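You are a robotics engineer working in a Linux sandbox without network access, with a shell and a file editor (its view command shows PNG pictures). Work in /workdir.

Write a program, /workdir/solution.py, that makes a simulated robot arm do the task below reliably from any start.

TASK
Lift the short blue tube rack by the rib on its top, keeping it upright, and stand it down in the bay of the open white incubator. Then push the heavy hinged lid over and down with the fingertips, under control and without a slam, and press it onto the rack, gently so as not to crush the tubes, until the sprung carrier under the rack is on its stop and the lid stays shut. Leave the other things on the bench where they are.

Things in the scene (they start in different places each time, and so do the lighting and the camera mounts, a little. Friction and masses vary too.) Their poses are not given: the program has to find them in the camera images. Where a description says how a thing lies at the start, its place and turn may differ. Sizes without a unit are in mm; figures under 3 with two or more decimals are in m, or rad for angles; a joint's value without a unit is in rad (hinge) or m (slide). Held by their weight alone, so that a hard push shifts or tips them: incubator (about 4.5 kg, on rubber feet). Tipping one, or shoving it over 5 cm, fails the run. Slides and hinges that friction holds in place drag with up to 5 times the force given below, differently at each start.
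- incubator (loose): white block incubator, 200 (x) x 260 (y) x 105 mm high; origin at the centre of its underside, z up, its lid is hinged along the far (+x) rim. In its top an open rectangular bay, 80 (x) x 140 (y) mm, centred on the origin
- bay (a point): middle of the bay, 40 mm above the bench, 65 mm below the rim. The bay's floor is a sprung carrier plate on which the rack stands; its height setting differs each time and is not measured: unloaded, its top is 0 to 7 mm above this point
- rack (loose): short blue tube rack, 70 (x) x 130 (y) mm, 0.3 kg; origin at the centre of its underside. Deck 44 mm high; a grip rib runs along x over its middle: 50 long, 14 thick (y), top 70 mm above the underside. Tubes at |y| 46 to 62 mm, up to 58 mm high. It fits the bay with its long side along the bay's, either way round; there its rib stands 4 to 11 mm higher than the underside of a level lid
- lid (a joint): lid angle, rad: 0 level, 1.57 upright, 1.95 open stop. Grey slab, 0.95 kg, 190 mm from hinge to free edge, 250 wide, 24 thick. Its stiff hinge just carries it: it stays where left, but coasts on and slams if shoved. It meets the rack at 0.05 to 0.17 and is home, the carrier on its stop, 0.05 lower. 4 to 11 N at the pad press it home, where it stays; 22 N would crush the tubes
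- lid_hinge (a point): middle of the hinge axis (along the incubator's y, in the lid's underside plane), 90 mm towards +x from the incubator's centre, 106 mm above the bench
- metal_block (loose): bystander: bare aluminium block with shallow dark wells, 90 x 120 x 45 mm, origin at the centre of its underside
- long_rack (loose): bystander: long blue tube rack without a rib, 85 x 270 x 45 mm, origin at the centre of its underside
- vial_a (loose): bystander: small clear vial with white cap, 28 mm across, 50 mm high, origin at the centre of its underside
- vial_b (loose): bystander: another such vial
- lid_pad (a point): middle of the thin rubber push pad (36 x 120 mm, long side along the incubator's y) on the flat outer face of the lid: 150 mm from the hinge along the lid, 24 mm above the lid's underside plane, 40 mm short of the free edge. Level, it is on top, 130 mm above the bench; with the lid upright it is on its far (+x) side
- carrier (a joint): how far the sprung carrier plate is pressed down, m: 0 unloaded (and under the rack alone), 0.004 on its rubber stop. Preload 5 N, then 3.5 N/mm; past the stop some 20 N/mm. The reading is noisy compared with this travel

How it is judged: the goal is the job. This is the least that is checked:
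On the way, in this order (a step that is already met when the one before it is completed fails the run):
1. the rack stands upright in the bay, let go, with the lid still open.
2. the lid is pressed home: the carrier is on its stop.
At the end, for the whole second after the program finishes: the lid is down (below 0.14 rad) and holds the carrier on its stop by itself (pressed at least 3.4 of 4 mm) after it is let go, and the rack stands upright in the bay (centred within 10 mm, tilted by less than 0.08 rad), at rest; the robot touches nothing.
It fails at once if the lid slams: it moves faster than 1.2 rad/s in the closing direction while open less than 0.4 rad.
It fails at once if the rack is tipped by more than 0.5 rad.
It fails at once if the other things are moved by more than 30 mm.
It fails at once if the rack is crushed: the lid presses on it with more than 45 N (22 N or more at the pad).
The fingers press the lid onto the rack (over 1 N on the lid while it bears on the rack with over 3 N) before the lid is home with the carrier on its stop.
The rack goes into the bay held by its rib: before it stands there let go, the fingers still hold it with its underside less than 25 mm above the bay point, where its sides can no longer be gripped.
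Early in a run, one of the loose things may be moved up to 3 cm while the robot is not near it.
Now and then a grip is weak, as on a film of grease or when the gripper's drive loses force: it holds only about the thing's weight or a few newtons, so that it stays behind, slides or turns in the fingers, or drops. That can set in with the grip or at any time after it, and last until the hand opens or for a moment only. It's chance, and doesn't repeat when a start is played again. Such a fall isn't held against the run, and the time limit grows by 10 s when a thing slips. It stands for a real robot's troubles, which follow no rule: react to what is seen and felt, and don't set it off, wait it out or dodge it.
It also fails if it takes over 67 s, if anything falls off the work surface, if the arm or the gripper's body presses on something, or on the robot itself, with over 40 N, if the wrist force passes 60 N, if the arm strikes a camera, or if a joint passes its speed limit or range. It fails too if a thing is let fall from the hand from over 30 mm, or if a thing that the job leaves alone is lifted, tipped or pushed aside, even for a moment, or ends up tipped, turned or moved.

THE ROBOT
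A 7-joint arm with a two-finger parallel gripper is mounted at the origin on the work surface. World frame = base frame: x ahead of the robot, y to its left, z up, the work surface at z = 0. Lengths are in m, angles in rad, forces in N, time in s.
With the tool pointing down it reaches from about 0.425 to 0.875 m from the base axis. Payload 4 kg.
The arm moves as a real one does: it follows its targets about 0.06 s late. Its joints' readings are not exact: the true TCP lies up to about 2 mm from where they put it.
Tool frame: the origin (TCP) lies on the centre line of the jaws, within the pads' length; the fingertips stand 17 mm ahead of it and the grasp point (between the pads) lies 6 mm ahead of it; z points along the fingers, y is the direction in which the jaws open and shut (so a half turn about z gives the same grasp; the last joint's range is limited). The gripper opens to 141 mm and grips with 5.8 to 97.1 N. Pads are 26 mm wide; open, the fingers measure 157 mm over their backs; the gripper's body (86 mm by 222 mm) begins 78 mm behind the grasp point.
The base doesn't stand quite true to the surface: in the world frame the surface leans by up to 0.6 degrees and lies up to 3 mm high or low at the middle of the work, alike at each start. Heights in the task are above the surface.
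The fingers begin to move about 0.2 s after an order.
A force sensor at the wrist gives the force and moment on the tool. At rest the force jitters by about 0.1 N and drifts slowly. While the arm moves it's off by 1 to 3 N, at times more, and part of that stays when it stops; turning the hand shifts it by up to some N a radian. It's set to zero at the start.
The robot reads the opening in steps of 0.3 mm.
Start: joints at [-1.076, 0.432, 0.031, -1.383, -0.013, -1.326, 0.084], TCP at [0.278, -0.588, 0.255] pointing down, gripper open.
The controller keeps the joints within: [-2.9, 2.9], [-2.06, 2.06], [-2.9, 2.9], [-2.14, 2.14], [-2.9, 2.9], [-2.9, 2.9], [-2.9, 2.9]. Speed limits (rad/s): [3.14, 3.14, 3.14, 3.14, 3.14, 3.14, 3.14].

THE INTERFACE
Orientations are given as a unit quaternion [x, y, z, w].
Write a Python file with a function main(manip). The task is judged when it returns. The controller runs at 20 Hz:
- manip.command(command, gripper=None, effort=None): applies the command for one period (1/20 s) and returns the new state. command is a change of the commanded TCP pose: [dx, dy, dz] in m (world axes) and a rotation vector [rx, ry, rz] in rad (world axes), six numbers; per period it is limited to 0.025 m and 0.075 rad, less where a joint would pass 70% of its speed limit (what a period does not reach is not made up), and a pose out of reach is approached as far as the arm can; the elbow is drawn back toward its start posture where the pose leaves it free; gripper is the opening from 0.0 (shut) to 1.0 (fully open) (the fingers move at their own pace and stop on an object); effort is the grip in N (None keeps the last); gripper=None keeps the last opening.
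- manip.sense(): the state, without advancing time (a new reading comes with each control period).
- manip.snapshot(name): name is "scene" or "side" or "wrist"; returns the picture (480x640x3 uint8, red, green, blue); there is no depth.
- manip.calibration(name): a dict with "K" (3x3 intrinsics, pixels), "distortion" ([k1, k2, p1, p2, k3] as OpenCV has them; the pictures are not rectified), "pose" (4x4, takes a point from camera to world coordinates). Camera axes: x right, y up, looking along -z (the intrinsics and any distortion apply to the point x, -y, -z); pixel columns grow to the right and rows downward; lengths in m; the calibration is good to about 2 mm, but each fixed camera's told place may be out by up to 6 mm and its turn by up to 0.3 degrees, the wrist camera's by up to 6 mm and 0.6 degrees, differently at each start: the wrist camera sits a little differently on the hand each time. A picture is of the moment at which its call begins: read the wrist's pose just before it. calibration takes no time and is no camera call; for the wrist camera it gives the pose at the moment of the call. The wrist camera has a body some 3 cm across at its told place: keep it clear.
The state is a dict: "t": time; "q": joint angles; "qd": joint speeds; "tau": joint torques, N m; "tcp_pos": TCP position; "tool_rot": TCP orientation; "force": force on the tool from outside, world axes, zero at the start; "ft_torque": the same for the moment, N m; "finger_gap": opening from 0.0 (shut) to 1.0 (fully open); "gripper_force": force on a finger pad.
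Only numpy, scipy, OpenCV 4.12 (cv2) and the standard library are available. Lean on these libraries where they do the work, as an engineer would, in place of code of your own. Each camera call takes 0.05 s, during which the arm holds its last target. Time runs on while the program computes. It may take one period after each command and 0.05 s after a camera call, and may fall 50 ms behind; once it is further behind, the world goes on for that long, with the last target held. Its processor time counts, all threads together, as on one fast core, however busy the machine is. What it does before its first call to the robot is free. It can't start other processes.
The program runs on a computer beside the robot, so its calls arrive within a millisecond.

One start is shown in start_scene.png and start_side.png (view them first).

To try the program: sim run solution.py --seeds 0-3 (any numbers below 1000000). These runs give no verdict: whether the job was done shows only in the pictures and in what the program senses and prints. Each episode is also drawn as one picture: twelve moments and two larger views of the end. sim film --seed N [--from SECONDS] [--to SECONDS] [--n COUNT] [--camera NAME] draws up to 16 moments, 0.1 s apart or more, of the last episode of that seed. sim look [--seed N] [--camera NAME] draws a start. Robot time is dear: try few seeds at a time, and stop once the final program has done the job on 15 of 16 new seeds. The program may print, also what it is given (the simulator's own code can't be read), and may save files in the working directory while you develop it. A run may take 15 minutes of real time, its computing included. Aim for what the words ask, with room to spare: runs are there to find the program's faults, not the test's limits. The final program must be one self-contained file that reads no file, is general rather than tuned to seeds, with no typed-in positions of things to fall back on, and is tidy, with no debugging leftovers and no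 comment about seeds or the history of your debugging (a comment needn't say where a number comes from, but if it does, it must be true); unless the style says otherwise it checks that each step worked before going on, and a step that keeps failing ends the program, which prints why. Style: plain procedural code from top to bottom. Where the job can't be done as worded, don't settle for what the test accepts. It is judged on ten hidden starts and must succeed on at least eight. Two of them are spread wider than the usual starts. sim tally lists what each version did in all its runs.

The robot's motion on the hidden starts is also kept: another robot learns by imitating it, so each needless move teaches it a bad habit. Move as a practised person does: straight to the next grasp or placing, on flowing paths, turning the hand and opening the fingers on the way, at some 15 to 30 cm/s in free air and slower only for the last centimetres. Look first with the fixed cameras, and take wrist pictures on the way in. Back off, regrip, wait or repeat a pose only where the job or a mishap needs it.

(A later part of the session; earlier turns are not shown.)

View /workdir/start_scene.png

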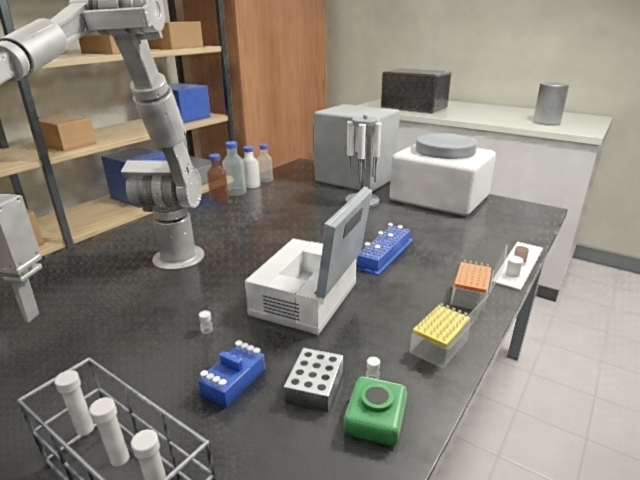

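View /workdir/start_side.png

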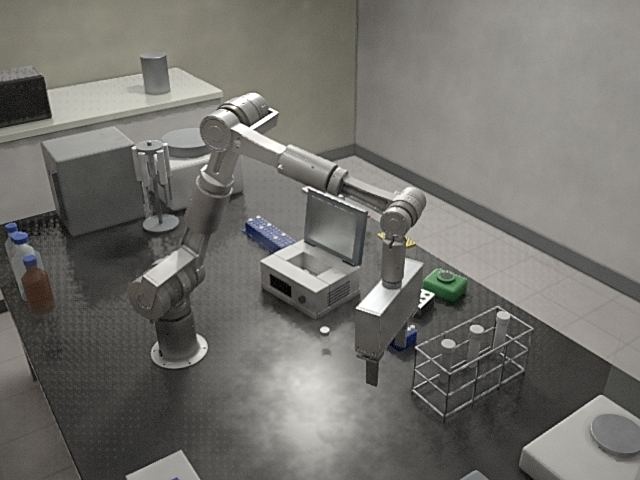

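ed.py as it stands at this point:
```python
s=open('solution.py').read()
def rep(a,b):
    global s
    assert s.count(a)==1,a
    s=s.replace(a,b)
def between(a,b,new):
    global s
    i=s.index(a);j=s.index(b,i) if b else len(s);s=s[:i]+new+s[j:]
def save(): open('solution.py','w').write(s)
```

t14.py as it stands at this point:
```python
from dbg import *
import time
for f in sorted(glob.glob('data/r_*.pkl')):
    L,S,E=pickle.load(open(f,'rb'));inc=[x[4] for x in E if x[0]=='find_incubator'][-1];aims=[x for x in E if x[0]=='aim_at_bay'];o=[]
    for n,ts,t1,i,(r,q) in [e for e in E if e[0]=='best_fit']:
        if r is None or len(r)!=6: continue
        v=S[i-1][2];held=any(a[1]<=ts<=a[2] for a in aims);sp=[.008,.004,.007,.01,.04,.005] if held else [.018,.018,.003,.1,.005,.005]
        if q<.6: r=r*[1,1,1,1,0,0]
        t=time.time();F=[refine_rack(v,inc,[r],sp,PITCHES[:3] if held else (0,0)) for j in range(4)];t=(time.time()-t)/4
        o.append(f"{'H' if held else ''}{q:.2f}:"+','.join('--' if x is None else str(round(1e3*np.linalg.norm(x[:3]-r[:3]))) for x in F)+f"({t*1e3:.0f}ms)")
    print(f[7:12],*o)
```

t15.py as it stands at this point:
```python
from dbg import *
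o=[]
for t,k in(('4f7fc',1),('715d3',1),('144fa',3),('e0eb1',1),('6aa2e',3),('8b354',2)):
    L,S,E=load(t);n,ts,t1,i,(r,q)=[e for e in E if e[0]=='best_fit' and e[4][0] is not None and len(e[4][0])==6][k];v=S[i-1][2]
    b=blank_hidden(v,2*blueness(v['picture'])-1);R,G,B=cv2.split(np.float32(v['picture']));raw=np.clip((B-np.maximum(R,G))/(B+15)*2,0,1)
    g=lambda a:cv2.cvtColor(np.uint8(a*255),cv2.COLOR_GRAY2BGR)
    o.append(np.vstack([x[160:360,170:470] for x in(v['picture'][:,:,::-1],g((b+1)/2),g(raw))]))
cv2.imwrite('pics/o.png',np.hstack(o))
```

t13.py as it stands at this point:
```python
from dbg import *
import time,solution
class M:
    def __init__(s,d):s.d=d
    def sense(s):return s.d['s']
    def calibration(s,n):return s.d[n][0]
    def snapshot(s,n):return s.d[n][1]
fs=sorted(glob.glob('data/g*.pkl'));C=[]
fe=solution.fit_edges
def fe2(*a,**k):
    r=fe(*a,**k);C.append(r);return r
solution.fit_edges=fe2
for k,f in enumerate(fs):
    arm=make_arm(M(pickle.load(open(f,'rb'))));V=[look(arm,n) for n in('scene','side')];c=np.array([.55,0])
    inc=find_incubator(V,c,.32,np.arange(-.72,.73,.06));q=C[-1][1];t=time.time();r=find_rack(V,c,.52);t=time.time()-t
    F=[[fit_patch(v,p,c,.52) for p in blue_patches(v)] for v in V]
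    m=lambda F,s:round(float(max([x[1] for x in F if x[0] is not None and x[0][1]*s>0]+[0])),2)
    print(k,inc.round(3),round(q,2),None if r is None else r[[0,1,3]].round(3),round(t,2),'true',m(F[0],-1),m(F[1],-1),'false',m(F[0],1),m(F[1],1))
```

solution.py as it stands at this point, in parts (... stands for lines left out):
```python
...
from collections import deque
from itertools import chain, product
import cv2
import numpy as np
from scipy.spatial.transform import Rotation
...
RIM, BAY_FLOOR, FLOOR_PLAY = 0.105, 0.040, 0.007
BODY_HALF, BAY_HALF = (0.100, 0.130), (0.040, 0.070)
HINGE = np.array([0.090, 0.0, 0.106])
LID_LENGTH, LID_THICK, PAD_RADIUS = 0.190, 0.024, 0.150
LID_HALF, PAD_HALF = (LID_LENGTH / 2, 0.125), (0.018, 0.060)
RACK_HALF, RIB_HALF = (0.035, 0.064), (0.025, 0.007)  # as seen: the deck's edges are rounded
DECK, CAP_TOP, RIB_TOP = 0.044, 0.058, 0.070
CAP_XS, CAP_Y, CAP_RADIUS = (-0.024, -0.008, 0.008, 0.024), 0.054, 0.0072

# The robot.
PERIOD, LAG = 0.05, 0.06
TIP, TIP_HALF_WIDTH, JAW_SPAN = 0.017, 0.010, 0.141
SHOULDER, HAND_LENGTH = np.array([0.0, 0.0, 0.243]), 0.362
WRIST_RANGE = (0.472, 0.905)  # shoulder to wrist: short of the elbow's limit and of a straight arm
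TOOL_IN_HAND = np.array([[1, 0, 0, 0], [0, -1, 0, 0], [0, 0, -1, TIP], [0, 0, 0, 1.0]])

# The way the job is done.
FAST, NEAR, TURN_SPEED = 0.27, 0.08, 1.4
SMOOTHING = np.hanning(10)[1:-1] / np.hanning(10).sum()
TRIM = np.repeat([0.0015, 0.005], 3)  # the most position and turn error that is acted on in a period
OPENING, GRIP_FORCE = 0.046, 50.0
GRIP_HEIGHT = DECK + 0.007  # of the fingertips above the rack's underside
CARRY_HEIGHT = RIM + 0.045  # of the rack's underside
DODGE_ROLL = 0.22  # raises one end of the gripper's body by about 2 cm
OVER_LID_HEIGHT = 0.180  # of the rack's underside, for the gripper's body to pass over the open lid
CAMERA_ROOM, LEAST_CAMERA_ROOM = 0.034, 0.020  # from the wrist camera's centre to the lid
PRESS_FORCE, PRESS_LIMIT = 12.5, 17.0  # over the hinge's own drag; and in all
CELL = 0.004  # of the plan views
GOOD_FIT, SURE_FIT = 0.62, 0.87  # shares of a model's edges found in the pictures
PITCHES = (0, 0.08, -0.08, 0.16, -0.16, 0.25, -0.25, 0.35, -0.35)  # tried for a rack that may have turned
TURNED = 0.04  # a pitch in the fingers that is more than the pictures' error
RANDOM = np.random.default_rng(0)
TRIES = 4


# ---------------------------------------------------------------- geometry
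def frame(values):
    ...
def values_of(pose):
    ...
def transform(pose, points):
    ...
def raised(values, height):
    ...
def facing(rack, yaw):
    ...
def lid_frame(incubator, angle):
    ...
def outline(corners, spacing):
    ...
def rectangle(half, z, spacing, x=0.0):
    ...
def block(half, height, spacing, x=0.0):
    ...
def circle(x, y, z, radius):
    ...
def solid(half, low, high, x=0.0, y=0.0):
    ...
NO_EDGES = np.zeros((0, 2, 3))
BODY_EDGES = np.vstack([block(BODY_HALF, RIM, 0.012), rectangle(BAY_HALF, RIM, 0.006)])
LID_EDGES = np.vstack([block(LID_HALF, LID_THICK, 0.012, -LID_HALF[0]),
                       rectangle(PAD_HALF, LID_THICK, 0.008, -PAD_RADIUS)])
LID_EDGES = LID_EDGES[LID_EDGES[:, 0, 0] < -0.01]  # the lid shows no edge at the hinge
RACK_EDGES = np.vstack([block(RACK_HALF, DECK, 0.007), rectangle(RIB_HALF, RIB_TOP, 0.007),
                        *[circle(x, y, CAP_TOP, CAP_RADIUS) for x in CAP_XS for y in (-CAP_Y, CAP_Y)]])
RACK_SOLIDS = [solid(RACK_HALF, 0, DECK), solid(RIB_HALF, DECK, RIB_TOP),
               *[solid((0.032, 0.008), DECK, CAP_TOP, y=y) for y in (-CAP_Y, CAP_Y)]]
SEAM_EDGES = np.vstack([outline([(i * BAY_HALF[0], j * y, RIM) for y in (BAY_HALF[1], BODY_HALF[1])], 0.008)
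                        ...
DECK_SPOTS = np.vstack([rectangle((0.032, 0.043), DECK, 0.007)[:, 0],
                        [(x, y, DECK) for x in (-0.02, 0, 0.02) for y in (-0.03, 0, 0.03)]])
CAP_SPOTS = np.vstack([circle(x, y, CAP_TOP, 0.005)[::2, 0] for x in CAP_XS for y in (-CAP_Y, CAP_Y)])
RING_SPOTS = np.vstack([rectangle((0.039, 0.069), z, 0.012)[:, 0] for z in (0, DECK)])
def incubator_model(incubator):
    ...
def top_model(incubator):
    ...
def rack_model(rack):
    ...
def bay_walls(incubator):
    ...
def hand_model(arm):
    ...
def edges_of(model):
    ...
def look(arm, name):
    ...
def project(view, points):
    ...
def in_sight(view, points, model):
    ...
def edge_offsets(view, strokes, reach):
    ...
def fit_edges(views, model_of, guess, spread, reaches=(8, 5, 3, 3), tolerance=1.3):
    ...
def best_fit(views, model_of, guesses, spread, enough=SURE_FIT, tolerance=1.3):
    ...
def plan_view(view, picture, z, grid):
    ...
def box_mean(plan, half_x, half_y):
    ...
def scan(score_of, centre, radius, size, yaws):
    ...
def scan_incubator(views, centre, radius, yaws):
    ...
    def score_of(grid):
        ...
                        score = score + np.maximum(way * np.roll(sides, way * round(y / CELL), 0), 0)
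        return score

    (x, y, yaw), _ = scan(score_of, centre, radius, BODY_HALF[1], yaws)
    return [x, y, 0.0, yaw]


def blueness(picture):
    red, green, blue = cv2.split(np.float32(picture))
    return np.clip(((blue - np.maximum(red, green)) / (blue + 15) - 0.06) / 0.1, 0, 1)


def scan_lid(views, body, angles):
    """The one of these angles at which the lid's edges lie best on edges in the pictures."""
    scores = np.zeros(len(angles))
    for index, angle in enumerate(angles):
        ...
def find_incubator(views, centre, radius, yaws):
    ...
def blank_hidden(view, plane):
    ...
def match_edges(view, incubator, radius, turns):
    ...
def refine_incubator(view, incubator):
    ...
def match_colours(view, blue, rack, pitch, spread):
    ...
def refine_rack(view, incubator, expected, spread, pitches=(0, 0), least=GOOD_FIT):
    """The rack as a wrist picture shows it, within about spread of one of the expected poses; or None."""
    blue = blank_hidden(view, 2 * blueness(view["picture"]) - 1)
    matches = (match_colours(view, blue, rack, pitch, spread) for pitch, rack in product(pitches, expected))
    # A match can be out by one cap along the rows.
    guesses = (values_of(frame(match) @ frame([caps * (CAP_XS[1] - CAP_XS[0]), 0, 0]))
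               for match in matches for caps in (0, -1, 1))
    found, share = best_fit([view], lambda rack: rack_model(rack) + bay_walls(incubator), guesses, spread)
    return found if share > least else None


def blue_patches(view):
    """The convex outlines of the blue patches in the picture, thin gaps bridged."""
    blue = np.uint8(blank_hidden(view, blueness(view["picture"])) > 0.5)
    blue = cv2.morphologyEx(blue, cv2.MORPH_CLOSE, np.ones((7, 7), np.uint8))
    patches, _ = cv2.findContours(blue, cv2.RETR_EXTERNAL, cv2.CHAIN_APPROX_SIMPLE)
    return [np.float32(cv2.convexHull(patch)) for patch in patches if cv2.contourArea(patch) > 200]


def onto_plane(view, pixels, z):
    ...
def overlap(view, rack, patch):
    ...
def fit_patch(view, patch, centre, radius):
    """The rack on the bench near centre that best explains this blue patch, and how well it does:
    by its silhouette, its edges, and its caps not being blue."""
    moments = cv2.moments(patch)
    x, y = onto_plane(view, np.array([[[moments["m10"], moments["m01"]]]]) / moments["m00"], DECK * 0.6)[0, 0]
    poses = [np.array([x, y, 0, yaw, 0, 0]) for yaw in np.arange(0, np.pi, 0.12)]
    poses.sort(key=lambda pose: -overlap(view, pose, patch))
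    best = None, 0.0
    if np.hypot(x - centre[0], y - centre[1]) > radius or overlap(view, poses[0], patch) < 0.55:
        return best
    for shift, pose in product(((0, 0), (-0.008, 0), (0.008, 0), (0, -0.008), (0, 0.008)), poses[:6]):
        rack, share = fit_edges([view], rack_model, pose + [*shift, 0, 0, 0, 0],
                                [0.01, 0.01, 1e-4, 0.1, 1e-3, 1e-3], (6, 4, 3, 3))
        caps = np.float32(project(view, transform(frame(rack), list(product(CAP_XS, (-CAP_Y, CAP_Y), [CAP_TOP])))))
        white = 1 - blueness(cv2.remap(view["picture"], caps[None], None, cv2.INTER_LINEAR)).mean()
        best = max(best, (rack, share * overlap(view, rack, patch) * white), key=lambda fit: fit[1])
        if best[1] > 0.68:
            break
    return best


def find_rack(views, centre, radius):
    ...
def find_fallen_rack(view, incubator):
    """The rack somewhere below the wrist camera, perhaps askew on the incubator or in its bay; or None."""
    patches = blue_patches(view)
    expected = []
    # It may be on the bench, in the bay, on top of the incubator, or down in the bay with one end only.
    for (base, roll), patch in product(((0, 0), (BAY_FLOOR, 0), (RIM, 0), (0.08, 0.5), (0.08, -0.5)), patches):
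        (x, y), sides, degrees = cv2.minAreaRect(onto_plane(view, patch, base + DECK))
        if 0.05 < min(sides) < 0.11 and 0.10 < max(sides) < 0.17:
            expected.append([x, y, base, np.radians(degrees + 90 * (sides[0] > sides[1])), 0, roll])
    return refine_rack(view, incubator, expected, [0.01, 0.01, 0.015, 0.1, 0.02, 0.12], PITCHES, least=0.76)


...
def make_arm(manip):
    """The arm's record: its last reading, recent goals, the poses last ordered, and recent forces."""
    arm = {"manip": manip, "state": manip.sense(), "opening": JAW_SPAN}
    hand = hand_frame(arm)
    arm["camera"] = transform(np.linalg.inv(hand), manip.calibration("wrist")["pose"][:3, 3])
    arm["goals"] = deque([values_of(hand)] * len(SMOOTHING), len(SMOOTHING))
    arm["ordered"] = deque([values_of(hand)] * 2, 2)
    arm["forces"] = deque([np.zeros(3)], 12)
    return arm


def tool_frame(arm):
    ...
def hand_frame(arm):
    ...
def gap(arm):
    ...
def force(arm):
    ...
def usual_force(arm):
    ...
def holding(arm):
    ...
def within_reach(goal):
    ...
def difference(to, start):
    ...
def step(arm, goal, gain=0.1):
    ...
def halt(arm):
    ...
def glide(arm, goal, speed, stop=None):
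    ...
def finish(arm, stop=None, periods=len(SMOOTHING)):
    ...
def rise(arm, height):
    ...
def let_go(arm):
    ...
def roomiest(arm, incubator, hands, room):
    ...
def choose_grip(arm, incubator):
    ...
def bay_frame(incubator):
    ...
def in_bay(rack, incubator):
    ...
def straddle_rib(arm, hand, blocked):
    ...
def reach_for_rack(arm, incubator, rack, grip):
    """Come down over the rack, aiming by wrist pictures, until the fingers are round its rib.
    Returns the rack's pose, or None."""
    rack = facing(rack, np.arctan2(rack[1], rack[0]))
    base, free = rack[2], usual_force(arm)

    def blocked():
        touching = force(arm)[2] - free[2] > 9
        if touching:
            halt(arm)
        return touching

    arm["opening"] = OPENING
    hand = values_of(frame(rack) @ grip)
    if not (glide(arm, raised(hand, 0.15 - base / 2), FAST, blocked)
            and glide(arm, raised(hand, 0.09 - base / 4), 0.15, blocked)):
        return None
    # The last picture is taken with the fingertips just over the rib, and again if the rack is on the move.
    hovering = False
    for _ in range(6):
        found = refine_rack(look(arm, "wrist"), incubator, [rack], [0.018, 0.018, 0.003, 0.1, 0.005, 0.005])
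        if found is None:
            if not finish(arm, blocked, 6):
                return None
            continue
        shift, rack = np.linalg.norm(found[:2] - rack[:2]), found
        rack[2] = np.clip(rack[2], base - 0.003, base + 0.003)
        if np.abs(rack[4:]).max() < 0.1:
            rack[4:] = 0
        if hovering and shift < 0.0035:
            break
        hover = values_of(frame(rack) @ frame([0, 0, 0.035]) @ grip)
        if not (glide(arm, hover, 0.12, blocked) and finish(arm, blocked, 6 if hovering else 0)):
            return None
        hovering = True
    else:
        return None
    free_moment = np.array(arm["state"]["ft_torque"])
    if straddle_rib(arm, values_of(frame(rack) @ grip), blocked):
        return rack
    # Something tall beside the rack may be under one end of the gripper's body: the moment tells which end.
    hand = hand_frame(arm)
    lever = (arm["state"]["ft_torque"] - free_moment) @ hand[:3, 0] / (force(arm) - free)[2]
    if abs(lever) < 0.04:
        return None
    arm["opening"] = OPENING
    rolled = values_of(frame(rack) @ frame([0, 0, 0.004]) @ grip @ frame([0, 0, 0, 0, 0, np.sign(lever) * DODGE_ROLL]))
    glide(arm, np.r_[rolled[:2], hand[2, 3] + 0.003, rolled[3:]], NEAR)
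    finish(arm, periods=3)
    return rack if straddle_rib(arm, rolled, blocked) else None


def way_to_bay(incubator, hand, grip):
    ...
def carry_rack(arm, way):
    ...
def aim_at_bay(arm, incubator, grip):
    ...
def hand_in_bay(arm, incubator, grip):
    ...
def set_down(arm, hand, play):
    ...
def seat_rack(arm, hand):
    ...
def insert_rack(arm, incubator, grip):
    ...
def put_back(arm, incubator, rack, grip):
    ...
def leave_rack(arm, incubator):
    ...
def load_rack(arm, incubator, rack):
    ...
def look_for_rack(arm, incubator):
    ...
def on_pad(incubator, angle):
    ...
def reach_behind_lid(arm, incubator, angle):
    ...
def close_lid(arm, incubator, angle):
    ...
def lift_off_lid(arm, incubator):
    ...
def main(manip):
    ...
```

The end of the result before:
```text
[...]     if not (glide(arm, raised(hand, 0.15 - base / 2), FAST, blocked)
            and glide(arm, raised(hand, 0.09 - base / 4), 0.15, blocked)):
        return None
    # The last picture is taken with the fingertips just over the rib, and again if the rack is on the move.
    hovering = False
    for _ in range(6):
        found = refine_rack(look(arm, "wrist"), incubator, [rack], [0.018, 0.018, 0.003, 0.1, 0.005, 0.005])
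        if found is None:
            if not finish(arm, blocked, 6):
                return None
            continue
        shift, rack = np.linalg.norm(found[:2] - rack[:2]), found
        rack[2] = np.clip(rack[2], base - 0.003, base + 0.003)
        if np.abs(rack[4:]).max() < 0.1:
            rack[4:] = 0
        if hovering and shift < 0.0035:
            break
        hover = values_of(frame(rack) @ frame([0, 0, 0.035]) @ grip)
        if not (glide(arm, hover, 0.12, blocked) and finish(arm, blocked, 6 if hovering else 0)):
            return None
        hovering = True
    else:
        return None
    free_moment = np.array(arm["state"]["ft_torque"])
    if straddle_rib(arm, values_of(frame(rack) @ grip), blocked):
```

```bash
cd /workdir && python3 - <<'E'
from ed import *
rep('''def blueness(picture):
    red, green, blue = cv2.split(np.float32(picture))
    return np.clip(((blue - np.maximum(red, green)) / (blue + 15) - 0.06) / 0.1, 0, 1)
''','''def blueness(picture, palest):
    """0 where the picture is paler than this, rising to 1 where it is clearly bluer."""
    red, green, blue = cv2.split(np.float32(picture))
    return np.clip(((blue - np.maximum(red, green)) / (blue + 15) - palest) / 0.1, 0, 1)
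''')
rep('''2 * blueness(view["picture"]) - 1''','''2 * blueness(view["picture"], DEEP_BLUE) - 1''')
rep('''def blue_patches(view):''','''def blue_patches(view, palest=PALE_BLUE):''')
rep('''blueness(view["picture"])) > 0.5''','''blueness(view["picture"], palest)) > 0.5''')
rep('''caps[None], None, cv2.INTER_LINEAR)).mean()''','''caps[None], None, cv2.INTER_LINEAR), PALE_BLUE).mean()''')
rep('''patches = blue_patches(view)
''','''patches = blue_patches(view, DEEP_BLUE)
''')
rep('''CELL = 0.004  # of the plan views
''','''CELL = 0.004  # of the plan views
PALE_BLUE, DEEP_BLUE = 0.06, 0.18  # glare pales the rack from afar; close up, its reflections must not count
''')
rep('''    hand = hand_frame(arm)
    lever = (arm["state"]["ft_torque"] - free_moment) @ hand[:3, 0] / (force(arm) - free)[2]
    if abs(lever) < 0.04:
        return None
''','''    hand = hand_frame(arm)
    push, moment = (force(arm) - free) @ hand[:3, :3], (arm["state"]["ft_torque"] - free_moment) @ hand[:3, :3]
    lever = (moment[0] - SENSOR_TO_BODY * push[1]) / push[2]
    if abs(lever) < 0.07:
        return None
''')
rep('''WRIST_RANGE = (0.472''','''SENSOR_TO_BODY = 0.19  # from the force sensor down to the underside of the gripper's body
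WRIST_RANGE = (0.472''')
save()
E
OMP_NUM_THREADS=1 python3 t14.py; cat dbg.py
```

```text
144fa 0.93:0,0,0,0(21ms) 0.91:1,0,0,1(21ms) 0.89:1,1,1,1(57ms) 0.61:1,1,1,1(19ms) 0.92:0,0,0,0(20ms) 0.87:1,1,1,1(21ms) 0.89:0,0,0,0(20ms) H0.93:0,0,1,0(19ms) 0.75:4,4,4,1(56ms)
3f791 0.86:0,0,0,0(58ms) 0.85:1,1,1,1(59ms) H0.87:0,0,0,0(55ms) H0.81:0,0,0,0(85ms) 0.81:0,0,0,0(59ms) 0.76:0,0,0,0(60ms) 0.88:0,1,0,1(48ms) H0.85:0,0,0,4(84ms) 0.90:0,0,0,1(21ms)
41a5d 0.81:1,1,0,1(59ms) 0.84:0,0,0,0(59ms) H0.89:0,0,0,0(18ms) 0.94:0,0,0,0(18ms)
4429e 0.95:1,0,0,0(22ms) 0.97:1,0,1,1(21ms) H0.90:0,0,0,0(20ms) 0.89:0,0,0,0(20ms)
4f7fc 0.84:1,1,1,1(58ms) 0.83:0,0,0,0(58ms) H0.89:0,0,0,0(19ms) 0.87:0,1,0,0(57ms)
6aa2e 0.83:1,0,0,1(61ms) 0.81:0,1,0,0(58ms) H0.89:0,1,1,0(80ms) 0.94:0,0,0,0(35ms)
715d3 0.47:17,17,17,17(42ms) 0.44:17,17,17,17(30ms) 0.45:17,17,17,17(53ms) 0.45:17,17,17,17(53ms) 0.46:17,16,16,17(38ms) 0.48:16,17,17,16(30ms) 0.59:7,7,7,7(54ms)
83c83 0.84:1,1,1,1(54ms) 0.83:0,0,0,0(53ms) H0.87:3,0,0,0(25ms) 0.91:0,0,0,0(20ms)
8b354 0.85:2,2,2,2(51ms) 0.86:2,2,2,2(48ms) H0.90:0,0,0,0(22ms) 0.91:0,0,0,0(50ms)
9c828 0.81:1,1,0,0(55ms) 0.90:0,0,0,0(19ms) H0.83:0,0,0,0(78ms) 0.88:0,0,0,0(18ms)
d9009 0.93:1,1,0,1(17ms) 0.90:0,0,0,0(17ms) H0.85:0,1,0,1(74ms) 0.78:0,0,16,0(49ms)
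db540 0.94:1,1,1,1(16ms) 0.88:0,0,0,0(16ms) 0.90:1,1,0,0(17ms) 0.93:2,2,2,2(16ms) 0.94:0,0,0,0(16ms) H0.90:0,0,0,0(27ms) 0.76:0,0,0,0(49ms)
e0eb1 0.85:2,2,1,2(49ms) 0.93:1,1,1,1(17ms) H0.80:1,0,3,4(73ms) 0.81:0,0,0,0(32ms)
f0b1d 0.92:0,0,0,0(18ms) 0.94:1,0,0,0(18ms) 0.88:0,0,0,0(24ms)
from solution import *
import pickle,sys,glob
np.set_printoptions(precision=4,suppress=True,linewidth=200)
def load(t): return pickle.load(open(f'data/r_{t}.pkl','rb'))
def draw(v,models,k=3,roi=None):
    im=cv2.resize(v['picture'],None,fx=k,fy=k,interpolation=cv2.INTER_CUBIC)
    for m in models:
        p=edges_of(m)[:,0];p=project(v,p[in_sight(v,p,sum(models,[]))])
        for q in p: cv2.circle(im,tuple(((q+.5)*k).astype(int).tolist()),2,(255,0,0),-1)
    if roi: im=im[roi[0]*k:roi[1]*k,roi[2]*k:roi[3]*k]
    return im[:,:,::-1]
def hv(s):
    T=frame(s['tcp_pos']);T[:3,:3]=Rotation.from_quat(s['tool_rot']).as_matrix();return values_of(T@np.linalg.inv(TOOL_IN_HAND))
def trace(t,a,b,k=1):
    for s,p in load(t)[0][::k]:
        if a<s['t']<b:
            h=hv(s);e=h-p;e[3]=(e[3]+np.pi)%(2*np.pi)-np.pi
            print(round(s['t'],2),h[:3],(1000*e).round(1),s['force'].round(1),round(s['finger_gap']*141,1),round(s['gripper_force']))
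```

```bash
cd /workdir && cat > t15.py <<'E'
from dbg import *
for f in sorted(glob.glob('data/r_*.pkl')):
    L,S,E=pickle.load(open(f,'rb'))
    lv=[e for e in E if e[0]=='leave_rack']
    if not lv: continue
    inc=[x[4][0] for x in E if x[0]=='aim_at_bay' and x[4] is not None][-1]
    v=S[lv[-1][3]-1][2];ex=values_of(bay_frame(inc));o=[]
    for j in range(20):
        r=refine_rack(v,inc,[ex],[0.004, 0.004, 0.004, 0.03, 0.005, 0.03])
        o.append('--' if r is None else ('ok' if in_bay(r,inc) else 'BAD'))
    print(f,*o)
E
OMP_NUM_THREADS=1 python3 t15.py; OMP_NUM_THREADS=1 python3 t13.py | awk '{print}' | tail -50 | grep -c None
cat solution.py hook.py > dev.py; sim run dev.py --seeds 202,206
```

```text
data/r_144fa.pkl ok ok ok ok ok ok ok ok ok ok BAD ok ok ok ok ok ok ok ok ok
data/r_3f791.pkl ok ok ok ok ok ok ok ok ok ok ok ok ok ok ok ok ok ok ok ok
data/r_41a5d.pkl ok ok ok ok ok ok ok ok ok ok ok ok ok ok ok ok ok ok ok ok
data/r_4429e.pkl ok ok ok ok ok ok ok ok ok ok ok ok ok ok ok ok ok ok ok ok
data/r_4f7fc.pkl ok ok ok ok ok ok ok ok ok ok ok ok ok ok ok ok ok ok ok ok
data/r_6aa2e.pkl ok ok ok ok ok ok ok ok ok ok ok ok ok ok ok ok ok ok ok ok
data/r_83c83.pkl ok ok ok ok ok ok ok ok ok ok ok ok ok ok ok ok ok ok ok ok
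data/r_8b354.pkl ok ok ok ok ok ok ok ok ok ok ok ok ok ok ok ok ok ok ok ok
data/r_9c828.pkl ok ok ok ok ok ok ok ok ok ok ok ok ok ok ok ok ok ok ok ok
data/r_d9009.pkl -- -- -- -- -- BAD -- -- -- BAD -- -- -- BAD -- BAD -- -- -- BAD
data/r_db540.pkl ok ok ok ok ok ok ok ok ok ok ok ok ok ok ok ok ok ok ok ok
data/r_e0eb1.pkl ok ok ok ok ok ok ok ok ok ok ok ok ok ok ok ok ok ok ok ok
0
seed 202: ran (17.13 s, 0.18 s of it while the program computed)
  peaks (forces smoothed over 0.04 s; joint_speed as a share of its limit): {'wrist_N': 16.67, 'joint_speed': 0.5}
  printed:
    tag f0b1d
     0.10- 0.23 find_incubator [ 0.5195 -0.0392 -0.0021  0.0725  1.6775]
     0.23- 0.23 find_rack [ 0.4988 -0.4146 -0.      0.1285  0.0001 -0.0002]
     0.23- 0.23 choose_grip -0.020000000000000018
     1.73- 1.73 best_fit (array([ 0.4919, -0.4108, -0.0015,  0.1317, -0.0016, -0.0052]), np.float64(0.9084967320261438))
     2.28- 2.28 best_fit (array([ 0.4913, -0.4105, -0.0011,  0.1279,  0.0036,  0.0017]), np.float64(0.905511811023622))
     0.23- 3.73 reach_for_rack [ 0.4913 -0.4105 -0.0011  0.1279  0.      0.    ]
     3.83- 3.83 find_incubator [ 0.4949 -0.0255 -0.0021  0.0714  1.6763]
     4.23- 6.43 carry_rack True
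     6.73- 6.73 best_fit (array([ 0.4964, -0.0281,  0.1417,  0.0802,  0.0049,  0.0082]), np.float64(0.8828125))
     6.73- 6.73 best_fit (array([ 0.486 , -0.036 , -0.0011,  0.0689,  1.6763]), np.float64(0.8970588235294118))
     6.68- 6.73 aim_at_bay (array([ 0.486 , -0.036 , -0.0011,  0.0689,  1.6763]), array([-0.0013, -0.0014,  0.0563, -0.0079, -0.0281, -0.0097]))
     6.73- 6.73 hand_in_bay (array([ 0.4849, -0.0374,  0.0987,  0.0611, -0.0281, -0.0097]), True)
     7.23- 8.73 set_down True
     9.53- 9.53 best_fit (array([ 0.4867, -0.034 ,  0.0417,  0.0568, -0.0036,  0.0238]), np.float64(0.8942307692307693))
     8.73- 9.53 leave_rack True
    11.08-14.93 close_lid None
    15.78-15.83 best_fit (array([ 0.4839, -0.0358, -0.0031,  0.0776,  0.0247]), np.float64(0.7625))
    14.93-15.83 lift_off_lid 0.02467490627596941
    Done: the rack is in the bay and the lid stays down at 0.02 rad.
seed 206: ran (54.09 s, 4.09 s of it while the program computed)
  peaks (forces smoothed over 0.04 s; joint_speed as a share of its limit): {'wrist_N': 19.14, 'joint_speed': 0.24}
  printed:
    tag 715d3
     0.10- 0.23 find_incubator [ 0.4447  0.0475 -0.0019 -0.0761  1.8211]
     0.23- 0.23 find_rack [ 0.6555 -0.1986  0.      2.4573 -0.0001 -0.    ]
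     0.23- 0.23 choose_grip 0.0
     2.67- 2.73 best_fit (array([ 0.6442, -0.1831, -0.0031, -0.6659,  0.0025, -0.0023]), np.float64(0.8661971830985915))
     3.28- 3.33 best_fit (array([ 0.6443, -0.1826, -0.0019, -0.6672,  0.0049,  0.0031]), np.float64(0.7580645161290323))
     0.23- 4.23 reach_for_rack [ 0.6443 -0.1826 -0.0019 -0.6672  0.      0.    ]
     4.33- 4.33 find_incubator [ 0.4402  0.0388 -0.0005 -0.0766  1.8284]
     4.48- 7.13 carry_rack True
     7.43- 7.52 best_fit (array([ 0.4961,  0.0303,  0.1659, -0.0646, -0.0638,  0.0055]), np.float64(0.48148148148148145))
     7.52- 7.78 best_fit (array([ 0.496 ,  0.0298,  0.1655, -0.0646, -0.063 , -0.0023]), np.float64(0.48148148148148145))
     8.23- 8.32 best_fit (array([ 0.4745,  0.0357,  0.1521, -0.0685,  0.0359, -0.0014]), np.float64(0.5064935064935064))
     8.32- 8.57 best_fit (array([ 0.4745,  0.0355,  0.1522, -0.0664,  0.0371, -0.0059]), np.float64(0.512987012987013))
     7.38- 8.97 aim_at_bay None
     9.03-11.93 carry_rack True
    11.93-12.78 set_down True
     8.97-12.78 put_back None
    Try 1: the rack could not be lined up with the bay.
    14.07-14.60 best_fit (array([ 0.6849, -0.2093, -0.0022,  2.4894,  0.0064, -0.0198]), np.float64(0.8505747126436781))
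    14.07-14.60 find_fallen_rack [ 0.6849 -0.2093 -0.0022  2.4894  0.0064 -0.0198]
    14.60-14.60 choose_grip 0.0
    15.25-15.31 best_fit (array([ 0.6846, -0.2091, -0.0036, -0.6512, -0.0024,  0.022 ]), np.float64(0.79375))
    15.81-15.87 best_fit (array([ 0.6835, -0.2107, -0.0024, -0.6494,  0.0024, -0.004 ]), np.float64(0.7410071942446043))
    14.60-16.77 reach_for_rack [ 0.6835 -0.2107 -0.0024 -0.6494  0.      0.    ]
    16.87-16.87 find_incubator None
    17.02-19.87 carry_rack True
    20.17-20.27 best_fit (array([ 0.4374,  0.0336,  0.1471, -0.0722,  0.0157,  0.0009]), np.float64(0.8416666666666667))
    20.27-20.40 best_fit (array([ 0.4925,  0.0315,  0.002 , -0.0619,  1.8284]), np.float64(0.4774774774774775))
    20.85-20.93 best_fit (array([ 0.4379,  0.0353,  0.139 , -0.0709,  0.0129, -0.0057]), np.float64(0.8333333333333334))
    20.93-21.04 best_fit (array([ 0.4923,  0.0312,  0.0032, -0.0622,  1.8284]), np.float64(0.4473684210526316))
    20.12-21.44 aim_at_bay None
    21.49-24.59 carry_rack True
    24.59-25.79 set_down True
    21.44-25.79 put_back None
    Try 2: the rack could not be lined up with the bay.
    27.09-27.61 best_fit (array([ 0.6807, -0.2104, -0.0025,  2.5011, -0.0215, -0.0073]), np.float64(0.8654970760233918))
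    27.09-27.61 find_fallen_rack [ 0.6807 -0.2104 -0.0025  2.5011 -0.0215 -0.0073]
    27.61-27.61 choose_grip 0.0
    28.11-28.16 best_fit (array([ 0.6803, -0.2111, -0.0031, -0.6411,  0.0212, -0.0049]), np.float64(0.8658536585365854))
    28.66-28.71 best_fit (array([ 0.681 , -0.2121, -0.0026, -0.6383,  0.0038, -0.0061]), np.float64(0.85))
    27.61-29.61 reach_for_rack [ 0.681  -0.2121 -0.0026 -0.6383  0.      0.    ]
    29.71-29.71 find_incubator None
    29.86-32.71 carry_rack True
    33.01-33.08 best_fit (array([ 0.4383,  0.0356,  0.1474, -0.0732,  0.0157,  0.0052]), np.float64(0.8387096774193549))
    33.08-33.23 best_fit (array([ 0.4924,  0.0318,  0.0026, -0.0618,  1.8284]), np.float64(0.4642857142857143))
    33.68-33.76 best_fit (array([ 0.4388,  0.0364,  0.1392, -0.0744,  0.0138, -0.0038]), np.float64(0.8467741935483871))
    33.76-33.89 best_fit (array([ 0.4923,  0.031 ,  0.0031, -0.0622,  1.8284]), np.float64(0.45535714285714285))
    32.96-34.29 aim_at_bay None
    34.34-37.44 carry_rack True
    37.44-38.64 set_down True
    34.29-38.64 put_back None
    Try 3: the rack could not be lined up with the bay.
    39.94-39.94 best_fit (array([ 0.6786, -0.2127, -0.0028,  2.5138, -0.0135,  0.0009]), np.float64(0.8771929824561403))
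    39.94-39.94 find_fallen_rack [ 0.6786 -0.2127 -0.0028  2.5138 -0.0135  0.0009]
    39.94-39.94 choose_grip 0.0
    40.44-40.49 best_fit (array([ 0.6788, -0.2129, -0.003 , -0.6296,  0.0127,  0.0023]), np.float64(0.8580645161290322))
    40.99-41.04 best_fit (array([ 0.6792, -0.2139, -0.0023, -0.63  ,  0.0032, -0.0016]), np.float64(0.8297872340425532))
    39.94-41.94 reach_for_rack [ 0.6792 -0.2139 -0.0023 -0.63    0.      0.    ]
    42.04-42.04 find_incubator None
    42.19-45.04 carry_rack True
    45.34-45.42 best_fit (array([ 0.4381,  0.0344,  0.147 , -0.0718,  0.0156, -0.0022]), np.float64(0.8467741935483871))
    45.42-45.53 best_fit (array([ 0.4924,  0.0319,  0.0026, -0.0619,  1.8284]), np.float64(0.4864864864864865))
    45.98-46.07 best_fit (array([ 0.4385,  0.0361,  0.1389, -0.0751,  0.0142,  0.0025]), np.float64(0.8306451612903226))
    46.07-46.17 best_fit (array([ 0.4923,  0.031 ,  0.0027, -0.0621,  1.8284]), np.float64(0.44642857142857145))
    45.29-46.58 aim_at_bay None
    46.62-49.73 carry_rack True
    49.73-50.92 set_down True
    46.58-50.92 put_back None
    Try 4: the rack could not be lined up with the bay.
    52.23-52.73 best_fit (array([ 0.6774, -0.2146, -0.003 ,  2.5214,  0.0003, -0.0033]), np.float64(0.847953216374269))
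    52.23-52.73 find_fallen_rack [ 0.6774 -0.2146 -0.003   2.5214  0.0003 -0.0033]
    Stopped: the rack could not be stood in the bay.
seed 202 drawn, picture: /workdir/pics/film_95_202.png
seed 206 drawn, picture: /workdir/pics/film_95_206.png
2 run
```

View /workdir/pics/film_95_206.png

```bash
cd /workdir && cat t8.py; python3 t8.py "[('715d3',2,9)]"; python3 - <<'E'
from dbg import *
trace('715d3',3.3,7.5,2)
E
```

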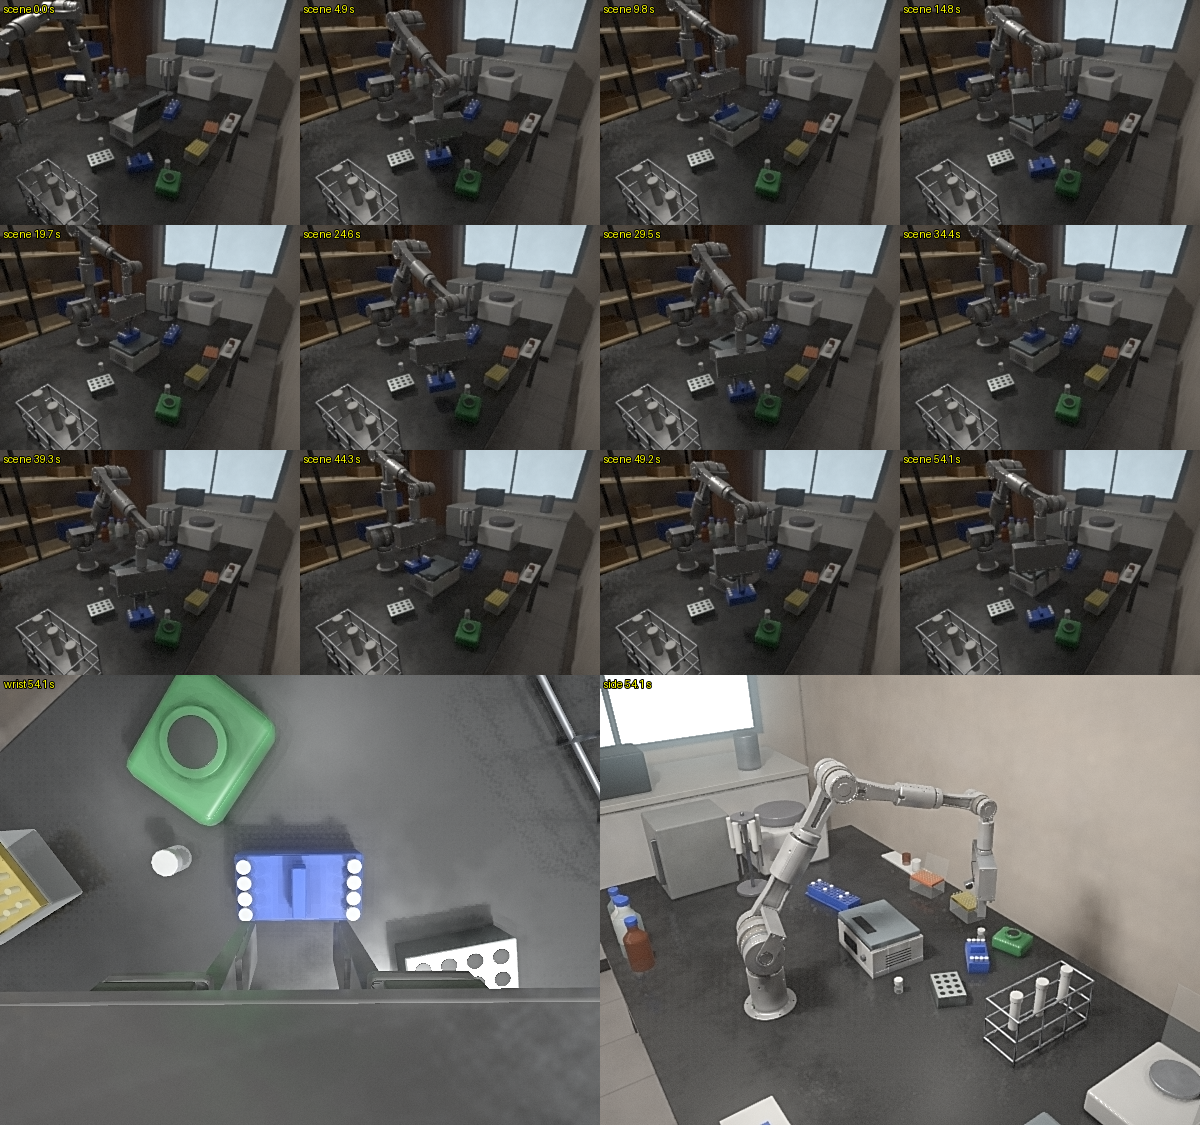

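```text
from dbg import *
o=[]
for t,a,b in eval(sys.argv[1]):
    L,S,E=load(t)
    for n,t0,t1,i,r in E:
        if n=='best_fit' and a<t0<b:
            print(t,round(t0,2),r,values_of(S[i-1][2]['hand']));o.append(draw(S[i-1][2],[] if r[0] is None else [(rack_model if len(r[0])==6 else incubator_model)(r[0])],1))
while len(o)%3:o.append(o[0]*0)
cv2.imwrite('pics/o.png',np.vstack([np.hstack(o[i:i+3]) for i in range(0,len(o),3)]))
715d3 2.67 (array([ 0.6442, -0.1831, -0.003 , -0.6659,  0.    ,  0.    ]), np.float64(0.8661971830985915)) [ 0.6583 -0.1981  0.1764 -0.6805 -0.0024  0.0021]
715d3 3.28 (array([ 0.6443, -0.1826, -0.0019, -0.6672,  0.    ,  0.    ]), np.float64(0.7580645161290323)) [ 0.6512 -0.19    0.1086 -0.6695  0.0014  0.0026]
715d3 7.43 (array([ 0.4961,  0.0303,  0.1659, -0.0646, -0.0638,  0.0055]), np.float64(0.48148148148148145)) [ 0.4382  0.0353  0.1973 -0.0757  0.0057 -0.0005]
715d3 7.52 (array([ 0.496 ,  0.0298,  0.1655, -0.0646, -0.063 , -0.0023]), np.float64(0.48148148148148145)) [ 0.4382  0.0353  0.1973 -0.0757  0.0057 -0.0005]
715d3 8.23 (array([ 0.4745,  0.0357,  0.1521, -0.0685,  0.0359, -0.0014]), np.float64(0.5064935064935064)) [ 0.4395  0.0393  0.1883 -0.0737  0.003  -0.001 ]
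715d3 8.32 (array([ 0.4745,  0.0355,  0.1522, -0.0664,  0.0371, -0.0059]), np.float64(0.512987012987013)) [ 0.4395  0.0393  0.1883 -0.0737  0.003  -0.001 ]
3.38 [ 0.6488 -0.1853  0.1019] [1.7 1.7 4.3 6.4 5.  0.7] [ 0.1 -0.5  2.5] 46.0 0
3.48 [ 0.6472 -0.1892  0.0927] [ 2.  -4.7  5.6 -2.5 -1.5  1.7] [ 0.1  0.4 -0.7] 46.0 0
3.58 [ 0.6415 -0.1902  0.0825] [-2.8 -7.   3.7 -6.7  4.2 -4.7] [-1.2 -0.3 -1.6] 46.0 0
3.68 [ 0.6433 -0.1862  0.0751] [-0.9 -3.2  2.9 -1.2  3.1 -0.6] [-0.8  1.4  0.1] 46.0 0
3.78 [ 0.6461 -0.1821  0.0692] [ 1.9  0.8  3.1  5.2 -0.8  2. ] [0.6 0.4 0.3] 46.0 0
3.88 [ 0.6471 -0.1797  0.0633] [ 2.8  3.1  3.4  7.4 -1.6  3.3] [ 0.6  1.8 -0.4] 46.0 0
3.98 [ 0.6455 -0.1825  0.0572] [ 1.2  0.2  3.1  3.2 -0.6  0.6] [ 0.2  0.1 -0.3] 46.0 0
4.08 [ 0.6442 -0.1847  0.0522] [-0.1 -2.1  1.8 -1.1  0.4 -0.2] [ 0.1 -0.2  0.3] 46.0 0
4.18 [ 0.6433 -0.1868  0.0497] [-1.  -4.2  0.6 -4.9  0.7 -0.4] [ 0.3 -0.  -0.4] 46.0 0
4.38 [ 0.6433 -0.1857  0.0492] [-1.  -3.1  0.2 -3.1  1.  -0.5] [ 0.2 -0.4  0.2] 23.5 0
4.48 [ 0.6443 -0.1836  0.0492] [-0.  -0.9  0.2 -0.4 -0.1  0. ] [ 0.6 -2.8  1.2] 13.8 50
4.58 [ 0.6442 -0.1835  0.0492] [-0.1 -0.9 -0.5 -0.2 -0.1  0.3] [ 2.4 -0.4  0.3] 13.8 50
4.68 [ 0.6436 -0.1833  0.0493] [-0.7 -0.7 -3.7 -0.1  1.5 -0. ] [ 1.4 -0.3 -2.9] 13.8 50
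4.78 [ 0.6406 -0.1824  0.0514] [ -3.7   0.2 -11.3   0.2  10.4  -4.1] [-0.   0.6 -6.9] 13.8 50
4.88 [ 0.6399 -0.1823  0.0653] [ -4.4   0.3 -15.2   0.3  12.7  -6. ] [-0.   0.5 -5.4] 13.8 50
4.98 [ 0.6421 -0.1828  0.0878] [ -2.2  -0.2 -15.8   0.4   7.2  -4.2] [-1.1  0.2 -4. ] 13.8 50
5.08 [ 0.6443 -0.1831  0.1129] [  0.1  -0.5 -15.    0.5   1.6  -1.6] [-0.7 -1.3 -4.5] 13.8 50
5.18 [ 0.6444 -0.1831  0.1376] [  0.1  -0.5 -14.5   0.3   1.   -1.3] [ 1.3  0.3 -3.9] 13.8 50
5.28 [ 0.6443 -0.1833  0.1619] [  0.   -0.7 -14.5  -0.2   0.8  -1.4] [ 1.4 -0.3 -4.3] 13.8 50
5.38 [ 0.6442 -0.1836  0.1861] [  0.2  -1.1 -14.2  -1.5   0.3  -1.5] [-0.4  0.  -4.3] 13.8 50
5.48 [ 0.643  -0.1837  0.2089] [  3.5  -2.7 -10.9  -9.4  -1.9  -1. ] [ 1.8 -0.8 -2. ] 13.8 50
5.58 [ 0.6361 -0.1811  0.2256] [ 10.4  -4.7  -3.7 -23.3  -5.3   1.1] [ 3.2 -0.7 -2.5] 13.8 50
5.68 [ 0.6185 -0.175   0.2328] [ 13.9  -5.6   1.9 -33.4  -4.8   1.3] [ 1.2 -0.9 -3.1] 13.8 50
5.78 [ 0.5957 -0.1661  0.2327] [ 13.8  -4.3   1.8 -34.4  -1.3   1.4] [ 1.  -1.1 -3.9] 13.8 50
5.88 [ 0.5794 -0.1604  0.2343] [ 20.2  -6.2   3.5 -42.1 -17.5   4.6] [20.6 -5.8  0.5] 13.8 50
5.98 [ 0.5591 -0.158   0.2382] [ 22.6 -11.3   7.4 -43.  -28.8  -1.8] [14.1 -7.1  5.8] 13.8 50
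6.08 [ 0.5353 -0.1542  0.239 ] [ 21.5 -15.    8.3 -46.  -29.8  -6.8] [ 13.5 -10.7   8.1] 14.1 50
6.18 [ 0.5118 -0.1459  0.239 ] [ 20.7 -14.4   8.3 -43.5 -26.8  -7.9] [10.7 -9.6  7.9] 13.8 50
6.28 [ 0.4864 -0.1374  0.2368] [ 18.  -13.4   6.2 -41.9 -18.4  -8.6] [ 8.8 -8.1  0.9] 13.8 50
6.38 [ 0.4633 -0.127   0.2352] [ 15.9 -11.6   5.1 -36.8 -13.8  -5.7] [ 8.5 -4.6 -0.1] 13.8 50
6.48 [ 0.4411 -0.1121  0.2316] [  6.7 -10.    4.1 -24.5  -1.1   2.7] [-0.1  1.5 -2.6] 13.8 50
6.58 [ 0.4292 -0.0961  0.2267] [ -1.9 -13.2   4.6 -11.7   7.4   3.1] [-2.2 -3.9 -1.2] 13.8 50
6.68 [ 0.43   -0.0747  0.2202] [ -2.6 -13.8   4.7  -5.1   5.    3.4] [ 0.2 -3.  -0.7] 13.8 50
6.78 [ 0.434  -0.0516  0.2137] [ -0.2 -12.7   4.8  -2.9  -1.    4.3] [ 1.4 -2.2 -0.6] 13.8 50
6.88 [ 0.4355 -0.0295  0.2083] [ -0.3 -10.8   4.7  -1.6  -2.3   4.5] [ 0.2 -1.4 -1. ] 13.8 50
6.98 [ 0.4368 -0.0104  0.2042] [-0.3 -8.   3.2  0.2 -2.2  4.3] [ 1.7 -1.1 -2. ] 13.8 50
7.08 [0.438  0.0056 0.2024] [-0.1 -5.2  1.8  3.5 -1.5  3.9] [-0.1 -1.2 -1.4] 13.8 50
7.18 [0.4384 0.0181 0.2014] [-0.5 -4.9  1.   3.8 -0.5  2.5] [-0.7 -0.4 -0.2] 13.8 50
7.28 [0.4384 0.0276 0.1996] [-1.4 -5.4 -0.  -0.   2.1  0.9] [ 0.9 -0.2 -1.4] 13.8 50
7.38 [0.4382 0.0353 0.1973] [-1.9 -2.5  0.1  0.9  5.7 -0.5] [-0.1 -0.4 -1.2] 13.8 50
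```

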